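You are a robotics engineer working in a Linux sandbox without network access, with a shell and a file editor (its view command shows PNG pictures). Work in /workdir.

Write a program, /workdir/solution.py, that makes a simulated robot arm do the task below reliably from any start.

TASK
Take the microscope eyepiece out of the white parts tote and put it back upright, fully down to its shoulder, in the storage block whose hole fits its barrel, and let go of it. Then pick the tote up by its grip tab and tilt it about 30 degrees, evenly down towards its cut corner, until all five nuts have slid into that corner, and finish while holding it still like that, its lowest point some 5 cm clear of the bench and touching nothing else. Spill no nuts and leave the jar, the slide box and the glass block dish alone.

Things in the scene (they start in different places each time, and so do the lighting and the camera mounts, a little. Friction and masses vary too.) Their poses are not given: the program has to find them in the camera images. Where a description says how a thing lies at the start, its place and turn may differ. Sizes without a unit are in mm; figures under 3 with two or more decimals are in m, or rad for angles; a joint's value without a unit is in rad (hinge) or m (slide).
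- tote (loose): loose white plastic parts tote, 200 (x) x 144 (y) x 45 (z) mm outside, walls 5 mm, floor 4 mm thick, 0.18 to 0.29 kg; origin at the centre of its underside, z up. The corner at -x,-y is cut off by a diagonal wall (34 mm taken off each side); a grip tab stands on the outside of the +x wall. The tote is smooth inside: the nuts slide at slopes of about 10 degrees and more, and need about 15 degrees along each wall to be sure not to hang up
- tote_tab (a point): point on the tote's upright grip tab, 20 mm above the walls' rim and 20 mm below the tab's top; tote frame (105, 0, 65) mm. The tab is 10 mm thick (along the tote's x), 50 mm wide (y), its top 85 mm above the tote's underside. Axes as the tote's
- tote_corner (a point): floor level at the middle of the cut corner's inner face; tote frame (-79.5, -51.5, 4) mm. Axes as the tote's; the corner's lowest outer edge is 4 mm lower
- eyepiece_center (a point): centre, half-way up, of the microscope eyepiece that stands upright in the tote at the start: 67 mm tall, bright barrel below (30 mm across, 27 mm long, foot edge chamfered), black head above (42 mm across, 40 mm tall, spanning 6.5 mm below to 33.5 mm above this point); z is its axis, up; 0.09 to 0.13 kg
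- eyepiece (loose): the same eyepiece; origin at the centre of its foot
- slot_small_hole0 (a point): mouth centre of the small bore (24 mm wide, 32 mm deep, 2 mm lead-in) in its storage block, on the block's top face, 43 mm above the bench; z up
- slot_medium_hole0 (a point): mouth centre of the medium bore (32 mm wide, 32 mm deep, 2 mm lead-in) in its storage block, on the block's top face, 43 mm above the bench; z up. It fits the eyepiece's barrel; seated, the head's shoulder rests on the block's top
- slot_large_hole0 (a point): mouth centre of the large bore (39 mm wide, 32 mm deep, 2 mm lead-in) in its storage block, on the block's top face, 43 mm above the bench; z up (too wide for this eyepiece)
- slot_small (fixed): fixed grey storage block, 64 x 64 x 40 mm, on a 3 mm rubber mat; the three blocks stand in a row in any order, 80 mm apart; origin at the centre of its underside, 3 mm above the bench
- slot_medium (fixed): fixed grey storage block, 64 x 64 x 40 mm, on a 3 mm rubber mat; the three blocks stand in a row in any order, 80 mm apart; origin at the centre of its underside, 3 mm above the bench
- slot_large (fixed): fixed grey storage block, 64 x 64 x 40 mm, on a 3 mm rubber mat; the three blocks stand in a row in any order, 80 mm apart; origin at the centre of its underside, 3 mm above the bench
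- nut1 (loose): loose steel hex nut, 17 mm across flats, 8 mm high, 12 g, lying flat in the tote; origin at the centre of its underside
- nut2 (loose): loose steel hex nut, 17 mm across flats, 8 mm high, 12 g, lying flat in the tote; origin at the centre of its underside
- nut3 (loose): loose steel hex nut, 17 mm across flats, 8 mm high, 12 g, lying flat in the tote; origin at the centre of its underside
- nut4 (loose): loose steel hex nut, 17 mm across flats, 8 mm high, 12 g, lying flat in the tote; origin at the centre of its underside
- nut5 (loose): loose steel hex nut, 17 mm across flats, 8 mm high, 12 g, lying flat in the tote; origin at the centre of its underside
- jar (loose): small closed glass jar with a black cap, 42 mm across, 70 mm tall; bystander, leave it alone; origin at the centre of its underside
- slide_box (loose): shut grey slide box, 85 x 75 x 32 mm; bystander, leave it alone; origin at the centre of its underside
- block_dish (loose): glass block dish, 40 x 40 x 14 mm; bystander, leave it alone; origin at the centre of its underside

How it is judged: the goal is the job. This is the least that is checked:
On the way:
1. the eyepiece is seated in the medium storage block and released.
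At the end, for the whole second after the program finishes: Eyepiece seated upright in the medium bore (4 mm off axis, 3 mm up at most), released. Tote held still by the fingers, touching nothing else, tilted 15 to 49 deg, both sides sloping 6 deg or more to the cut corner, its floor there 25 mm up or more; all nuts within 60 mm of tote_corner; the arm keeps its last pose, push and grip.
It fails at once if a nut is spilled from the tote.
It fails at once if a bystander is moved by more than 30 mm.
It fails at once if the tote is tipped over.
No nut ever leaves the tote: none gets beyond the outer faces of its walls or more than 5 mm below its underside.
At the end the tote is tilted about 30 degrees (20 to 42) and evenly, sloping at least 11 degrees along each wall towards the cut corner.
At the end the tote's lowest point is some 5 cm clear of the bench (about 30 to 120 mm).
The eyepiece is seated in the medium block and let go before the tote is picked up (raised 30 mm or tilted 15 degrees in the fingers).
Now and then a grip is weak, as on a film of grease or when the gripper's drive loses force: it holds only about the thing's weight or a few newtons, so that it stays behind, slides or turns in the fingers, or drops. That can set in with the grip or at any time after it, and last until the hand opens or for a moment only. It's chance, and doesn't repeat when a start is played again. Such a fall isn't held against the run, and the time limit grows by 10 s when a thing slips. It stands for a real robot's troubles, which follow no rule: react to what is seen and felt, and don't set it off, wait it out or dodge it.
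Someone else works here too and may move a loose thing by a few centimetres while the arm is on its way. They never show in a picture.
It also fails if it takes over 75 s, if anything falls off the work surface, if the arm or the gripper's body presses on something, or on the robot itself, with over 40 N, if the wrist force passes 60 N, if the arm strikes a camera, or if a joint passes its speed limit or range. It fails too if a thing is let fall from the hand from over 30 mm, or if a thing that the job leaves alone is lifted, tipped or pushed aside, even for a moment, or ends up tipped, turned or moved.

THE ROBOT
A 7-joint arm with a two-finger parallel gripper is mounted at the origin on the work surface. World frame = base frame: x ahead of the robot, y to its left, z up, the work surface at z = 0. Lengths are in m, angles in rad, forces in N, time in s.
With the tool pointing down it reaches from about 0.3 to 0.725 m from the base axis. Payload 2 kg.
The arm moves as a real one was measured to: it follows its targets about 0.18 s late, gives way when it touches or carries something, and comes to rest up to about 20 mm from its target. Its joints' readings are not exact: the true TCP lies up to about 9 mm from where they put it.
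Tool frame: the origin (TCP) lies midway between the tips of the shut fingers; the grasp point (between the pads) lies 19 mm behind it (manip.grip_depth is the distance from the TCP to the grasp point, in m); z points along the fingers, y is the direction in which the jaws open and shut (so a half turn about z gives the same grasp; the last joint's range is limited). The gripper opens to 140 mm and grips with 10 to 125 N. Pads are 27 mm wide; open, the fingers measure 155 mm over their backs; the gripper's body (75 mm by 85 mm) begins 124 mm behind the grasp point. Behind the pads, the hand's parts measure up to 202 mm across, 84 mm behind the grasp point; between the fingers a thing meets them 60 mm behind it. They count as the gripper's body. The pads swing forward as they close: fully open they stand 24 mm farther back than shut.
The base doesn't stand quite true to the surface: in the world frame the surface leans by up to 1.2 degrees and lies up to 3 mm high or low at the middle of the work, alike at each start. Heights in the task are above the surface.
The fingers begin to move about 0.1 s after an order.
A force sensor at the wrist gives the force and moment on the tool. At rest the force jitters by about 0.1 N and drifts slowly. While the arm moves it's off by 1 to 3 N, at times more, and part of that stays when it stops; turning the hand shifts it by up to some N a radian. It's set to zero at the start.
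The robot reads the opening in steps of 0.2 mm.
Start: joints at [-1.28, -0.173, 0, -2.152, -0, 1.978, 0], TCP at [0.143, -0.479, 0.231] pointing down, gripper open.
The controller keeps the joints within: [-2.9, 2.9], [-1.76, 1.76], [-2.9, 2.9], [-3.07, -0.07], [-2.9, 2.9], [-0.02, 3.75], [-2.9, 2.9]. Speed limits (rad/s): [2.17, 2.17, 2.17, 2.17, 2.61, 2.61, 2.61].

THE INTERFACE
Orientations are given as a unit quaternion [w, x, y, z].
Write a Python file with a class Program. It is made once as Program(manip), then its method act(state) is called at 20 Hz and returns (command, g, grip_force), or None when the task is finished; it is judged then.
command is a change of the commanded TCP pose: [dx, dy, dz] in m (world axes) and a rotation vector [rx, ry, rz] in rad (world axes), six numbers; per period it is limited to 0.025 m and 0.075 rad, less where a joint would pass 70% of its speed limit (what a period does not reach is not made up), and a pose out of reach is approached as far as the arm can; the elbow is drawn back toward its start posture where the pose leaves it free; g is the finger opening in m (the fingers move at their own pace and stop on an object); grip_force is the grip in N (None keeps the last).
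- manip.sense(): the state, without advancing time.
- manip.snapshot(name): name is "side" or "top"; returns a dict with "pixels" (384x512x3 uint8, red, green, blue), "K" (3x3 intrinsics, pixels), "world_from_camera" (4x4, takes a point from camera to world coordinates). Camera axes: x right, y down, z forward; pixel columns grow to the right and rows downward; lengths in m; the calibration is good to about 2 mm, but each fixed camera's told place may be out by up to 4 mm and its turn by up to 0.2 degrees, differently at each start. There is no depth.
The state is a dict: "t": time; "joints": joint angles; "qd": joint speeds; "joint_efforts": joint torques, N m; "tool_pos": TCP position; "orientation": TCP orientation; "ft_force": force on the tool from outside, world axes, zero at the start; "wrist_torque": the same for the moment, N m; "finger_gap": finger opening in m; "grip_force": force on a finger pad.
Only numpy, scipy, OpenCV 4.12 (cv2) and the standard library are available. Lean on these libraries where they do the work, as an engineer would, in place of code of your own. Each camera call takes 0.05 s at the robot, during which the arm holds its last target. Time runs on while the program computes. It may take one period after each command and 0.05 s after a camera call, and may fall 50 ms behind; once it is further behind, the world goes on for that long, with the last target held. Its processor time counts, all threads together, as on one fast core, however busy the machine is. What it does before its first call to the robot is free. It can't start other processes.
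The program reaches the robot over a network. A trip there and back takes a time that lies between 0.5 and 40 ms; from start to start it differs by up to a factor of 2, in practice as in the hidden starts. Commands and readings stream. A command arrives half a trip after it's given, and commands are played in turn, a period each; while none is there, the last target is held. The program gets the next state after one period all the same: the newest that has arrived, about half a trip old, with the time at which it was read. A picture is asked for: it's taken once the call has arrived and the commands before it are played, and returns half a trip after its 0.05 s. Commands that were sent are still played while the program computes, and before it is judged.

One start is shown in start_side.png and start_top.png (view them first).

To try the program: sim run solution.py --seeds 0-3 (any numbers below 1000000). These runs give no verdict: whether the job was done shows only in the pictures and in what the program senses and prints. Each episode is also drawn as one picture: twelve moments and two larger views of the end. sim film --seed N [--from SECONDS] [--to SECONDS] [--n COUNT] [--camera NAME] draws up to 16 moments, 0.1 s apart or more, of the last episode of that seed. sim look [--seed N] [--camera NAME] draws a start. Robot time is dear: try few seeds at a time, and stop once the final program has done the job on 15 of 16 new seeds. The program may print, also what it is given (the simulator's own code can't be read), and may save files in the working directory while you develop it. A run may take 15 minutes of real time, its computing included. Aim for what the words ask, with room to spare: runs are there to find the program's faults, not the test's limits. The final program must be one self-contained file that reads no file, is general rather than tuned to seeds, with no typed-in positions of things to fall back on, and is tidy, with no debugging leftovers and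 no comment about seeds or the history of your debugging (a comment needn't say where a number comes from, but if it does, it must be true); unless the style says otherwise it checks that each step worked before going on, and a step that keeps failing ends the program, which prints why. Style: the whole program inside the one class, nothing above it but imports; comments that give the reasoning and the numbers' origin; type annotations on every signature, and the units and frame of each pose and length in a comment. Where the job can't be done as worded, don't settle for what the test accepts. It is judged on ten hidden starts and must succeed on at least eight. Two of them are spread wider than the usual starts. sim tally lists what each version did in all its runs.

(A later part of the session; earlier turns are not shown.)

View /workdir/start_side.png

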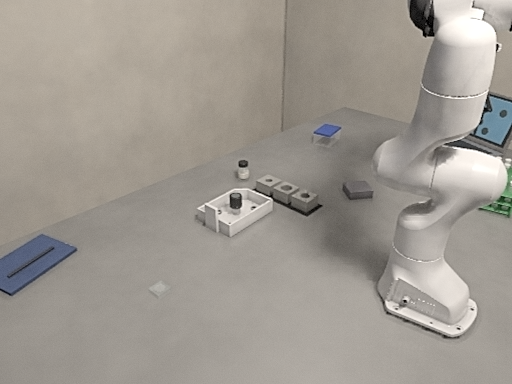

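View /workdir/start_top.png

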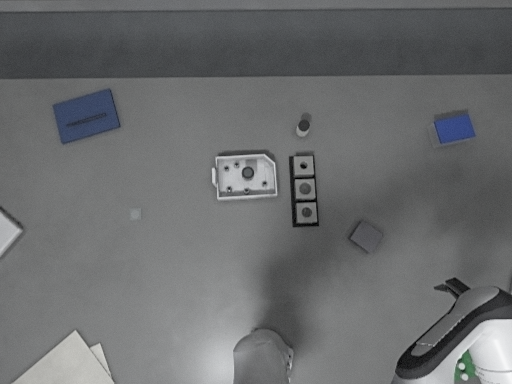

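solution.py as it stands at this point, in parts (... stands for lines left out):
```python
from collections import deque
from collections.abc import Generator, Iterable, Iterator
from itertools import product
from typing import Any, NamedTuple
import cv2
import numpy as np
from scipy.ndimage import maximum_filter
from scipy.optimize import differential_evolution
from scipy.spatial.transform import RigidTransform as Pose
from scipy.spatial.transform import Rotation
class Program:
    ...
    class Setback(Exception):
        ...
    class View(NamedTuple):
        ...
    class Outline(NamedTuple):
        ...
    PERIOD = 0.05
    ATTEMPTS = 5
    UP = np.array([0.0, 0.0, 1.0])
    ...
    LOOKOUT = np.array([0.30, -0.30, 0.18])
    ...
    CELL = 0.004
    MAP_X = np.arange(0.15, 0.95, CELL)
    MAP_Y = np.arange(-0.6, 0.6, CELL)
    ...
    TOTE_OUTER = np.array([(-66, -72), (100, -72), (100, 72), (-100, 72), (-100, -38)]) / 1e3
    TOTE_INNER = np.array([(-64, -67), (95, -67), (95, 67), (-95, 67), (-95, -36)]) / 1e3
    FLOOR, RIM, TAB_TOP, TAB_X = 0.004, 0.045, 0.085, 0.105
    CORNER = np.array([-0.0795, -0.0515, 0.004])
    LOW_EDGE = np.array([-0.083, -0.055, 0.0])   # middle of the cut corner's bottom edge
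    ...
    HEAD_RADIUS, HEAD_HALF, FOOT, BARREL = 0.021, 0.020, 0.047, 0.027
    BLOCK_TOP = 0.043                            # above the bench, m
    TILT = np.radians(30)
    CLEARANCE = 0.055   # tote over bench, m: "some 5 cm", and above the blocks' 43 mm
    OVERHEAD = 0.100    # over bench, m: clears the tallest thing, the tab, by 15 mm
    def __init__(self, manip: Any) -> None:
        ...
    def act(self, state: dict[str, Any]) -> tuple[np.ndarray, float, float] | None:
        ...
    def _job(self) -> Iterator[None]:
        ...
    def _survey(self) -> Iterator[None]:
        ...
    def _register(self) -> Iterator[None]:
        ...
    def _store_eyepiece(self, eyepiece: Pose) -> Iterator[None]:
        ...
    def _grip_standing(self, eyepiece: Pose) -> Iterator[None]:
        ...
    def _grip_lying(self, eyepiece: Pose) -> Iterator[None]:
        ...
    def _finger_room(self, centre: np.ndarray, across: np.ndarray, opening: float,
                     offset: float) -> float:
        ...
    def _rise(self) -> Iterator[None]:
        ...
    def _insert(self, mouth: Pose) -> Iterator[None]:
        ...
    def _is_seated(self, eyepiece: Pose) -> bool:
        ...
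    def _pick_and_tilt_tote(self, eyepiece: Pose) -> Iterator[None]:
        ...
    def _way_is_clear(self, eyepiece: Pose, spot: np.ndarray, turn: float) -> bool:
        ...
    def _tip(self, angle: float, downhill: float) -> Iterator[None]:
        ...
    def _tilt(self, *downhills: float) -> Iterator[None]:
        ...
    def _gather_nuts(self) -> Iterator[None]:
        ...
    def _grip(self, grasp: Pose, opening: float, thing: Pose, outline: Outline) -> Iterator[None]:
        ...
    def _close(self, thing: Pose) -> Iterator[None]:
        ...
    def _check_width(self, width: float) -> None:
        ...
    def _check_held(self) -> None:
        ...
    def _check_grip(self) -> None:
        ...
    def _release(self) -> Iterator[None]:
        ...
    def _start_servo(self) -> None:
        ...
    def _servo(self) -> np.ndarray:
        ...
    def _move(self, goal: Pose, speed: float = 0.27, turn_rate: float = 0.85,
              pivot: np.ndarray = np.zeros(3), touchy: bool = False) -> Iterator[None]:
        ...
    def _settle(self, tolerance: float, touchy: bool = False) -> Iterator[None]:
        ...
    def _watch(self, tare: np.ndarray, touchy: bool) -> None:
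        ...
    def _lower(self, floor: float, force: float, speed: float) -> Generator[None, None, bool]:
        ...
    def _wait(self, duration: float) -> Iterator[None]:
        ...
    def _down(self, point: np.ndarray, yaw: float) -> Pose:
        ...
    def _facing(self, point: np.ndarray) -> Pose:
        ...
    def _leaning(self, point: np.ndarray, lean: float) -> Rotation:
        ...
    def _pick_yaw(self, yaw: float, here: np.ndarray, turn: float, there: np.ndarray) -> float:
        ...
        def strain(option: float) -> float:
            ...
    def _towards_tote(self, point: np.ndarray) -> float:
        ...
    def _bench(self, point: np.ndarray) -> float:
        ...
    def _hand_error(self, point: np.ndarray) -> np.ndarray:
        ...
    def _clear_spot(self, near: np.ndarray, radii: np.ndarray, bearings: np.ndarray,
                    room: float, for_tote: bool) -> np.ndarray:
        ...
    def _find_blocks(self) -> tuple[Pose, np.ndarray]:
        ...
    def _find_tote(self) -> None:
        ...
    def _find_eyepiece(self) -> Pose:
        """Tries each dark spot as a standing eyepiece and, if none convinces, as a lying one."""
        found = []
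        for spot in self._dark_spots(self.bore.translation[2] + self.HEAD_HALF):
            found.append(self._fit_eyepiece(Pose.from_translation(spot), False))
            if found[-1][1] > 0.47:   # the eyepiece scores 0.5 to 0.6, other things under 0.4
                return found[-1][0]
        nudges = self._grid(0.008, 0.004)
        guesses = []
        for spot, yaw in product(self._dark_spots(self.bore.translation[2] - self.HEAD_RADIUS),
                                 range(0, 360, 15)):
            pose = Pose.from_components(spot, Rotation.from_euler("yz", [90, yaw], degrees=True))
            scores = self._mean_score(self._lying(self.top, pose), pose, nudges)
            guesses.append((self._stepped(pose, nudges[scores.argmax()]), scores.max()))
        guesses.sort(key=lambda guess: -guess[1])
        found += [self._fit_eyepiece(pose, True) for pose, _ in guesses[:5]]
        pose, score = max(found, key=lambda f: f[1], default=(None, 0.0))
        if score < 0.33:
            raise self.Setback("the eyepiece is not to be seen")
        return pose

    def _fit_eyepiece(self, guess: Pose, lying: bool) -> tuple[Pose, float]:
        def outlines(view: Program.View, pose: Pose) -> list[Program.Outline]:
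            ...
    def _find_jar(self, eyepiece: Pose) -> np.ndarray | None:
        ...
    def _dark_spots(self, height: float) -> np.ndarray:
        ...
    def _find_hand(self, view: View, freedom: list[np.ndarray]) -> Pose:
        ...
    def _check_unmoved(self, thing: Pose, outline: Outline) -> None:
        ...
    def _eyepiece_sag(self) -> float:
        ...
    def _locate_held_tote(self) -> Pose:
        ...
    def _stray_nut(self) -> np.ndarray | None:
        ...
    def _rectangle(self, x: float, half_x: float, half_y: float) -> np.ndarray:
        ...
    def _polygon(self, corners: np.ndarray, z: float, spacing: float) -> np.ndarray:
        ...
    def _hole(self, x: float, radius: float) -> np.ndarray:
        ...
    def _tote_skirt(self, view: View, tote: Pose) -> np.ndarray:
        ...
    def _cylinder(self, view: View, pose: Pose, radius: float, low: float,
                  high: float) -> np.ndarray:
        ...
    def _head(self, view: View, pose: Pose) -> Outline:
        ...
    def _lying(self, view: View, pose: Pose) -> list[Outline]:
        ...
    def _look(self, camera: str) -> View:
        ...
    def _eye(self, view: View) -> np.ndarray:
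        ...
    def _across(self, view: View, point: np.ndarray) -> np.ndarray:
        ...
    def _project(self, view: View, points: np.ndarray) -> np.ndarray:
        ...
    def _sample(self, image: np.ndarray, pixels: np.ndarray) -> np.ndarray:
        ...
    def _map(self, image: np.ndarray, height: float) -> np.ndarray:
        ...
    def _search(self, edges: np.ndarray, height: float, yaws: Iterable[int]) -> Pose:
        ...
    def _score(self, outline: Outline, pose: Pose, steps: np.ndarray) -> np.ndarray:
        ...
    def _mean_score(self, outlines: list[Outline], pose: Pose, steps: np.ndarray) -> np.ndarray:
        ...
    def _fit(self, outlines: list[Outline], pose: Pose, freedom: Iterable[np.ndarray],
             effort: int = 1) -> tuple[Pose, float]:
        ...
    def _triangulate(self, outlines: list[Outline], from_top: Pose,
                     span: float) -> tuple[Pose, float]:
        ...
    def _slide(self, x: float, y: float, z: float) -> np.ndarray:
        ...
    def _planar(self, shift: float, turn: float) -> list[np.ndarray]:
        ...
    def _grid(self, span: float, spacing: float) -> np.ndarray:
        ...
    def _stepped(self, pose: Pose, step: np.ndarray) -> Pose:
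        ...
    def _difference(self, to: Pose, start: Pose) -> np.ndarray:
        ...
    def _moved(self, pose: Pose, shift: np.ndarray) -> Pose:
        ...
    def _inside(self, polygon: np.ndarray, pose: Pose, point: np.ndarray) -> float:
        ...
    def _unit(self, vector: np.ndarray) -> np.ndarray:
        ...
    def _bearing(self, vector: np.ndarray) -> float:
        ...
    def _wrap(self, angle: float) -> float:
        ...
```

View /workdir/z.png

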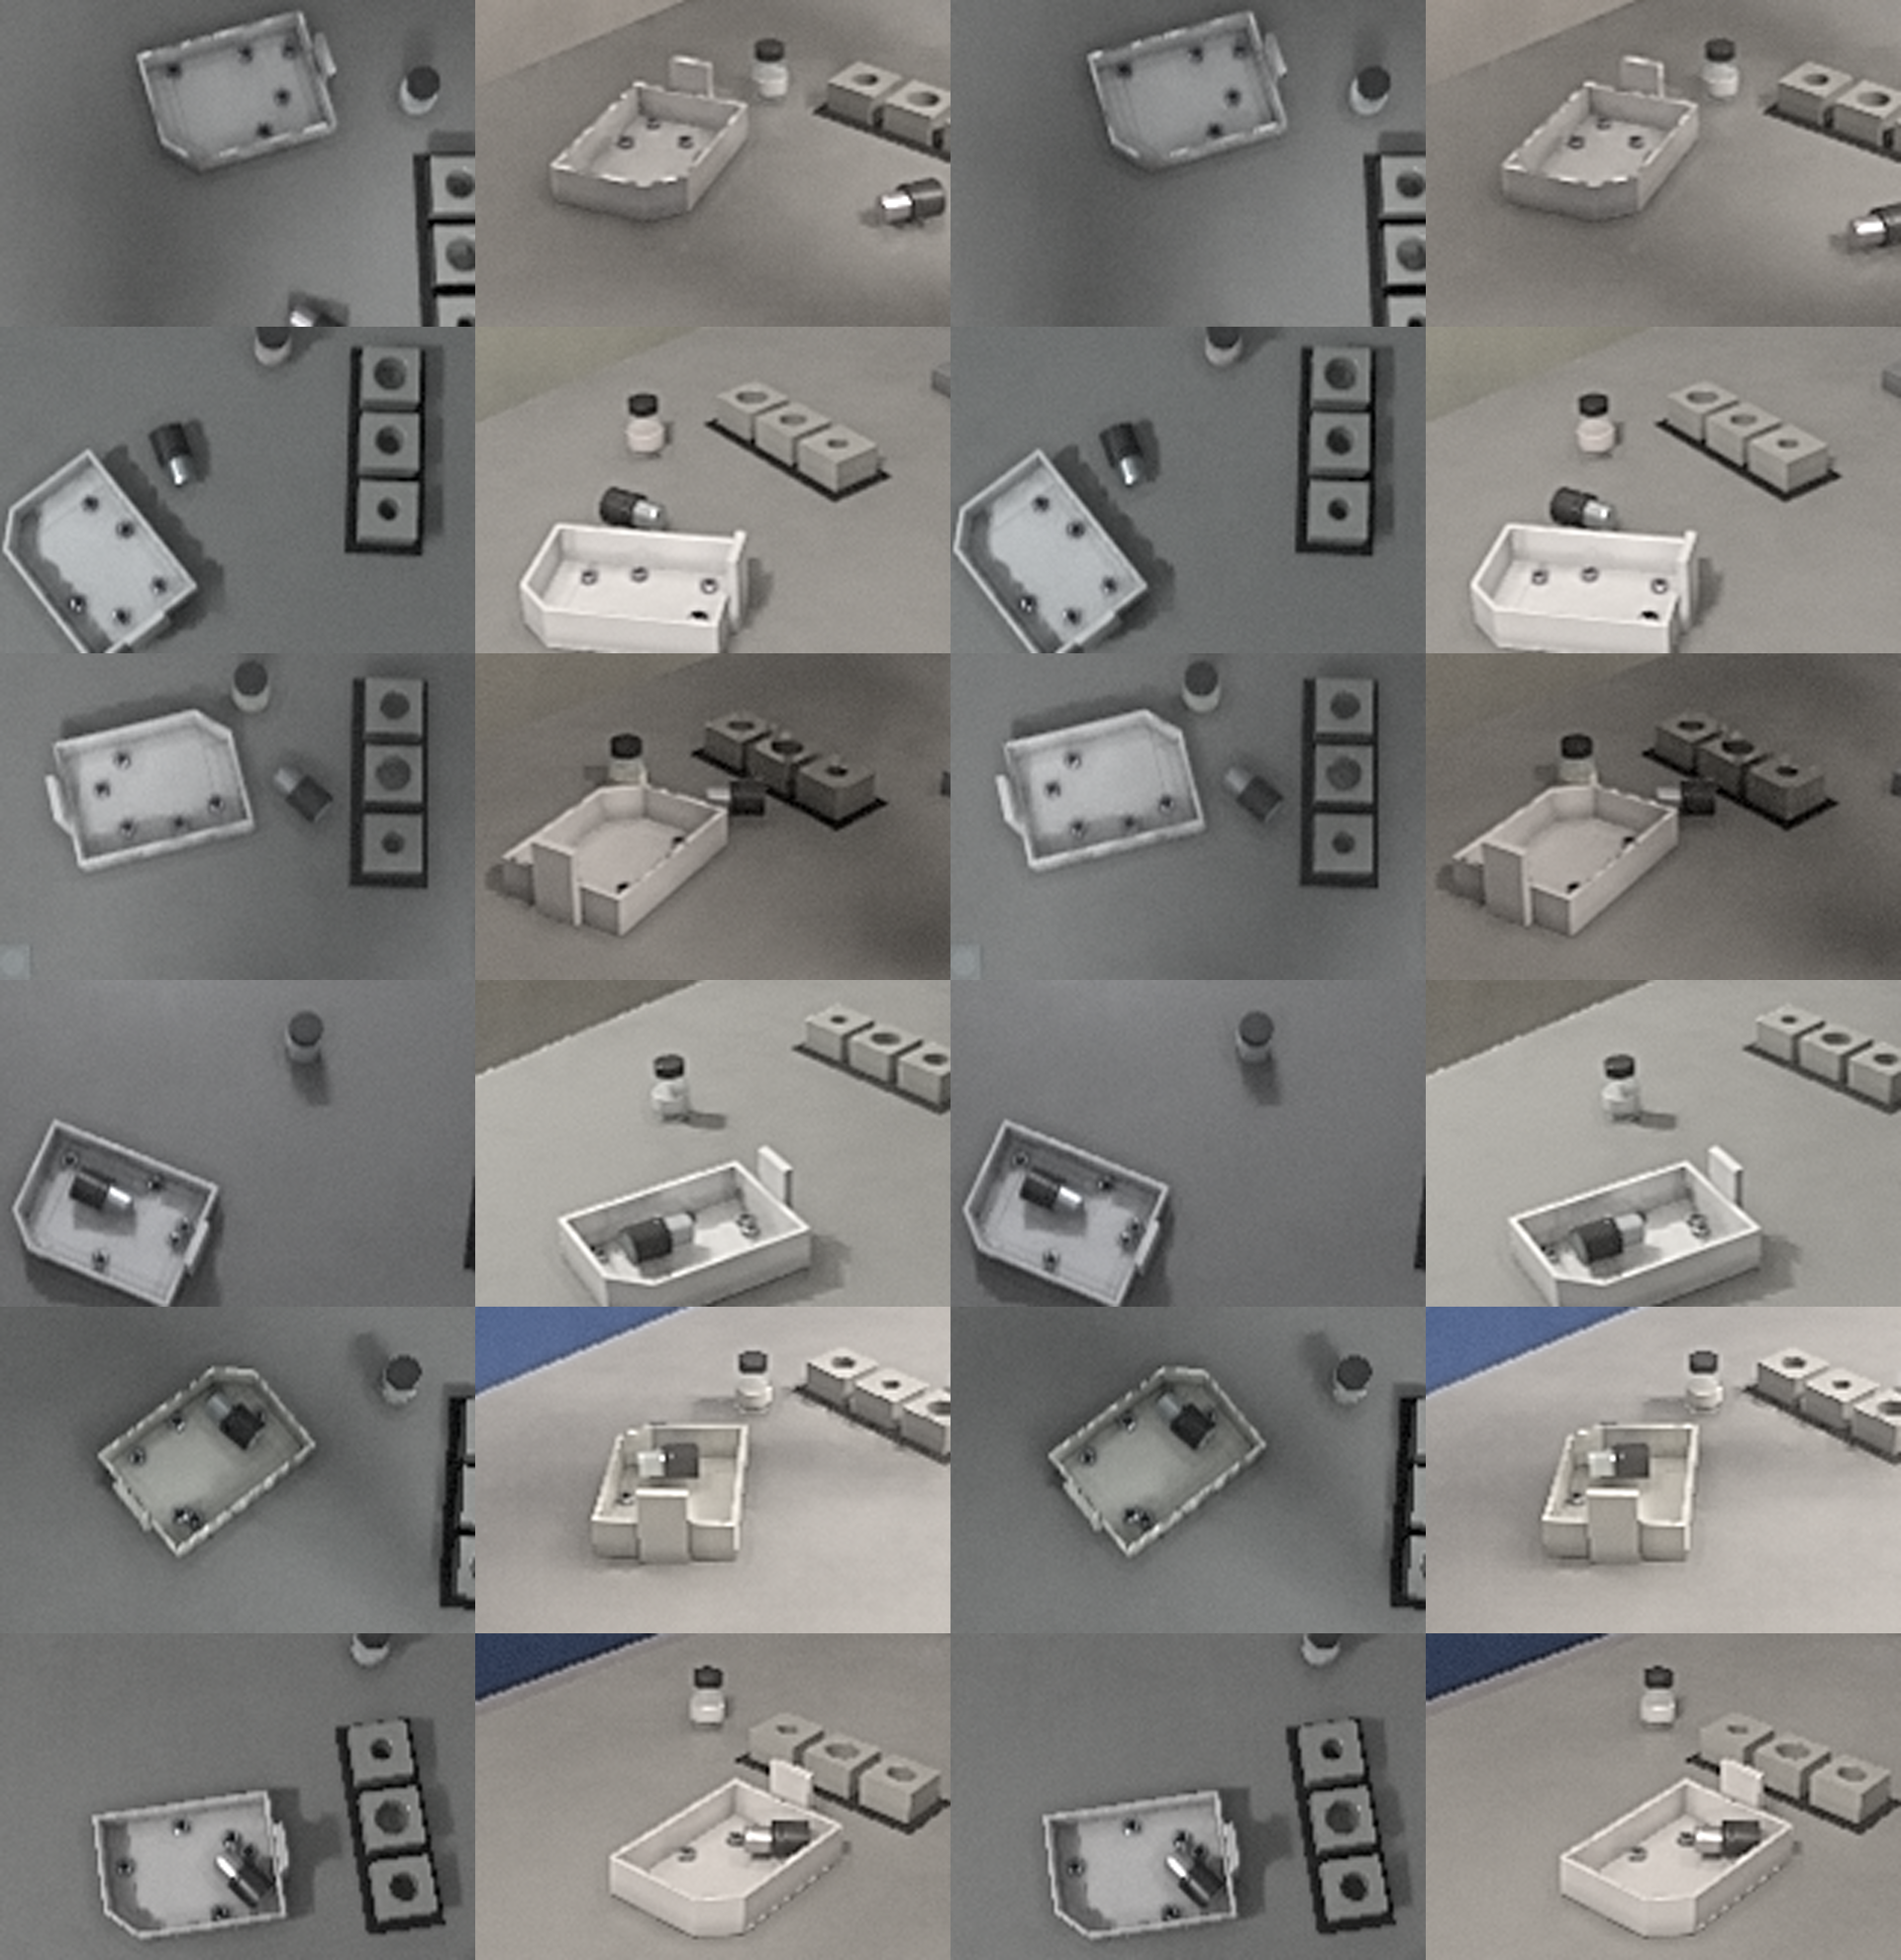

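```bash
cd /workdir; sed -i 's/if score < 0.33:/if score < 0.0:/; s/nudges = self._grid(0.008, 0.004)/nudges = self._grid(0.016, 0.004)/' solution.py; python3 off.py
```

View /workdir/z.png

```text
r7600758120 first [-19.8  29.9  51.7]
   [319.9 -66.9  14.7] [-0.5 -0.8 -0. ] 0.08 0.17 0.14 0.25 0.26 0.22 0.12 0.10 L0.36 L0.36 L0.24 L0.36 L0.23 0.64s False [ 0.7 -0.2  0.1]
r7603990359 first [ 7.4 16.  50.8]
   [628.5  92.1   8.5] [ 1.  -0.1  0. ] 0.16 0.13 0.10 0.18 0.25 0.22 0.09 0.25 L0.36 L0.32 L0.18 L0.29 L0.36 0.59s False [ 0.7 -0.   0.1]
r7602369039 first [ 16.9 -13.8  51.2]
   [580.1 -49.5  14.1] [-0.7 -0.7  0. ] 0.08 0.09 0.12 0.14 0.08 0.11 0.10 0.28 L0.33 L0.24 L0.15 L0.33 L0.24 0.57s False [0.7 0.  0.1]
r7602613320 first [-4.3 36.  50.6]
   [482.6 193.7  18.2] [0.4 0.9 0. ] 0.12 0.08 0.28 0.20 0.23 0.13 0.18 0.08 L0.30 L0.34 L0.37 L0.34 L0.30 0.59s False None
r7617226463 first [-9.7 10.  56.6]
   [603.6  28.7  21.6] [-0.6 -0.8  0. ] 0.11 0.10 0.19 0.38 0.10 0.28 0.16 0.10 L0.35 L0.35 L0.38 L0.29 L0.38 0.55s False None
r7616611214 first [-4.6 17.4 51.9]
   [464.5   5.6  11.7] [-0.6 -0.8  0. ] 0.12 0.14 0.13 0.33 0.21 0.16 0.27 0.14 L0.36 L0.36 L0.37 L0.35 L0.37 0.63s False [ 0.7 -0.1  0.1]
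r7413879855 first [-9.3 22.4 51.8]
   [ 599.  -246.3   36.6] [0. 0. 1.] 0.16 0.15 0.15 0.25 0.10 0.21 0.19 0.36 L0.17 L0.22 L0.22 L0.17 L0.19 0.72s False [ 0.7 -0.1  0.1]
r7412384207 first [ 1.6  2.7 52.1]
   [742.  -61.5  72.9] [0. 0. 1.] 0.16 0.14 0.17 0.10 0.14 0.19 0.28 0.23 L0.20 L0.19 L0.22 L0.16 L0.18 0.68s False None
r7410409179 first [ 14.3 -12.1  51.8]
   [731.4 -24.1  74.5] [0. 0. 1.] 0.13 0.20 0.25 0.28 0.16 0.13 0.21 0.22 L0.26 L0.20 L0.20 L0.27 L0.20 0.68s False None
r7414374054 first [-20.5  -0.9  51.7]
   [441.  -67.8  63.6] [0. 0. 1.] 0.10 0.13 0.32 0.23 0.28 0.23 0.27 0.18 L0.27 L0.24 L0.27 L0.27 L0.26 0.62s False [ 0.7 -0.2  0.1]
```

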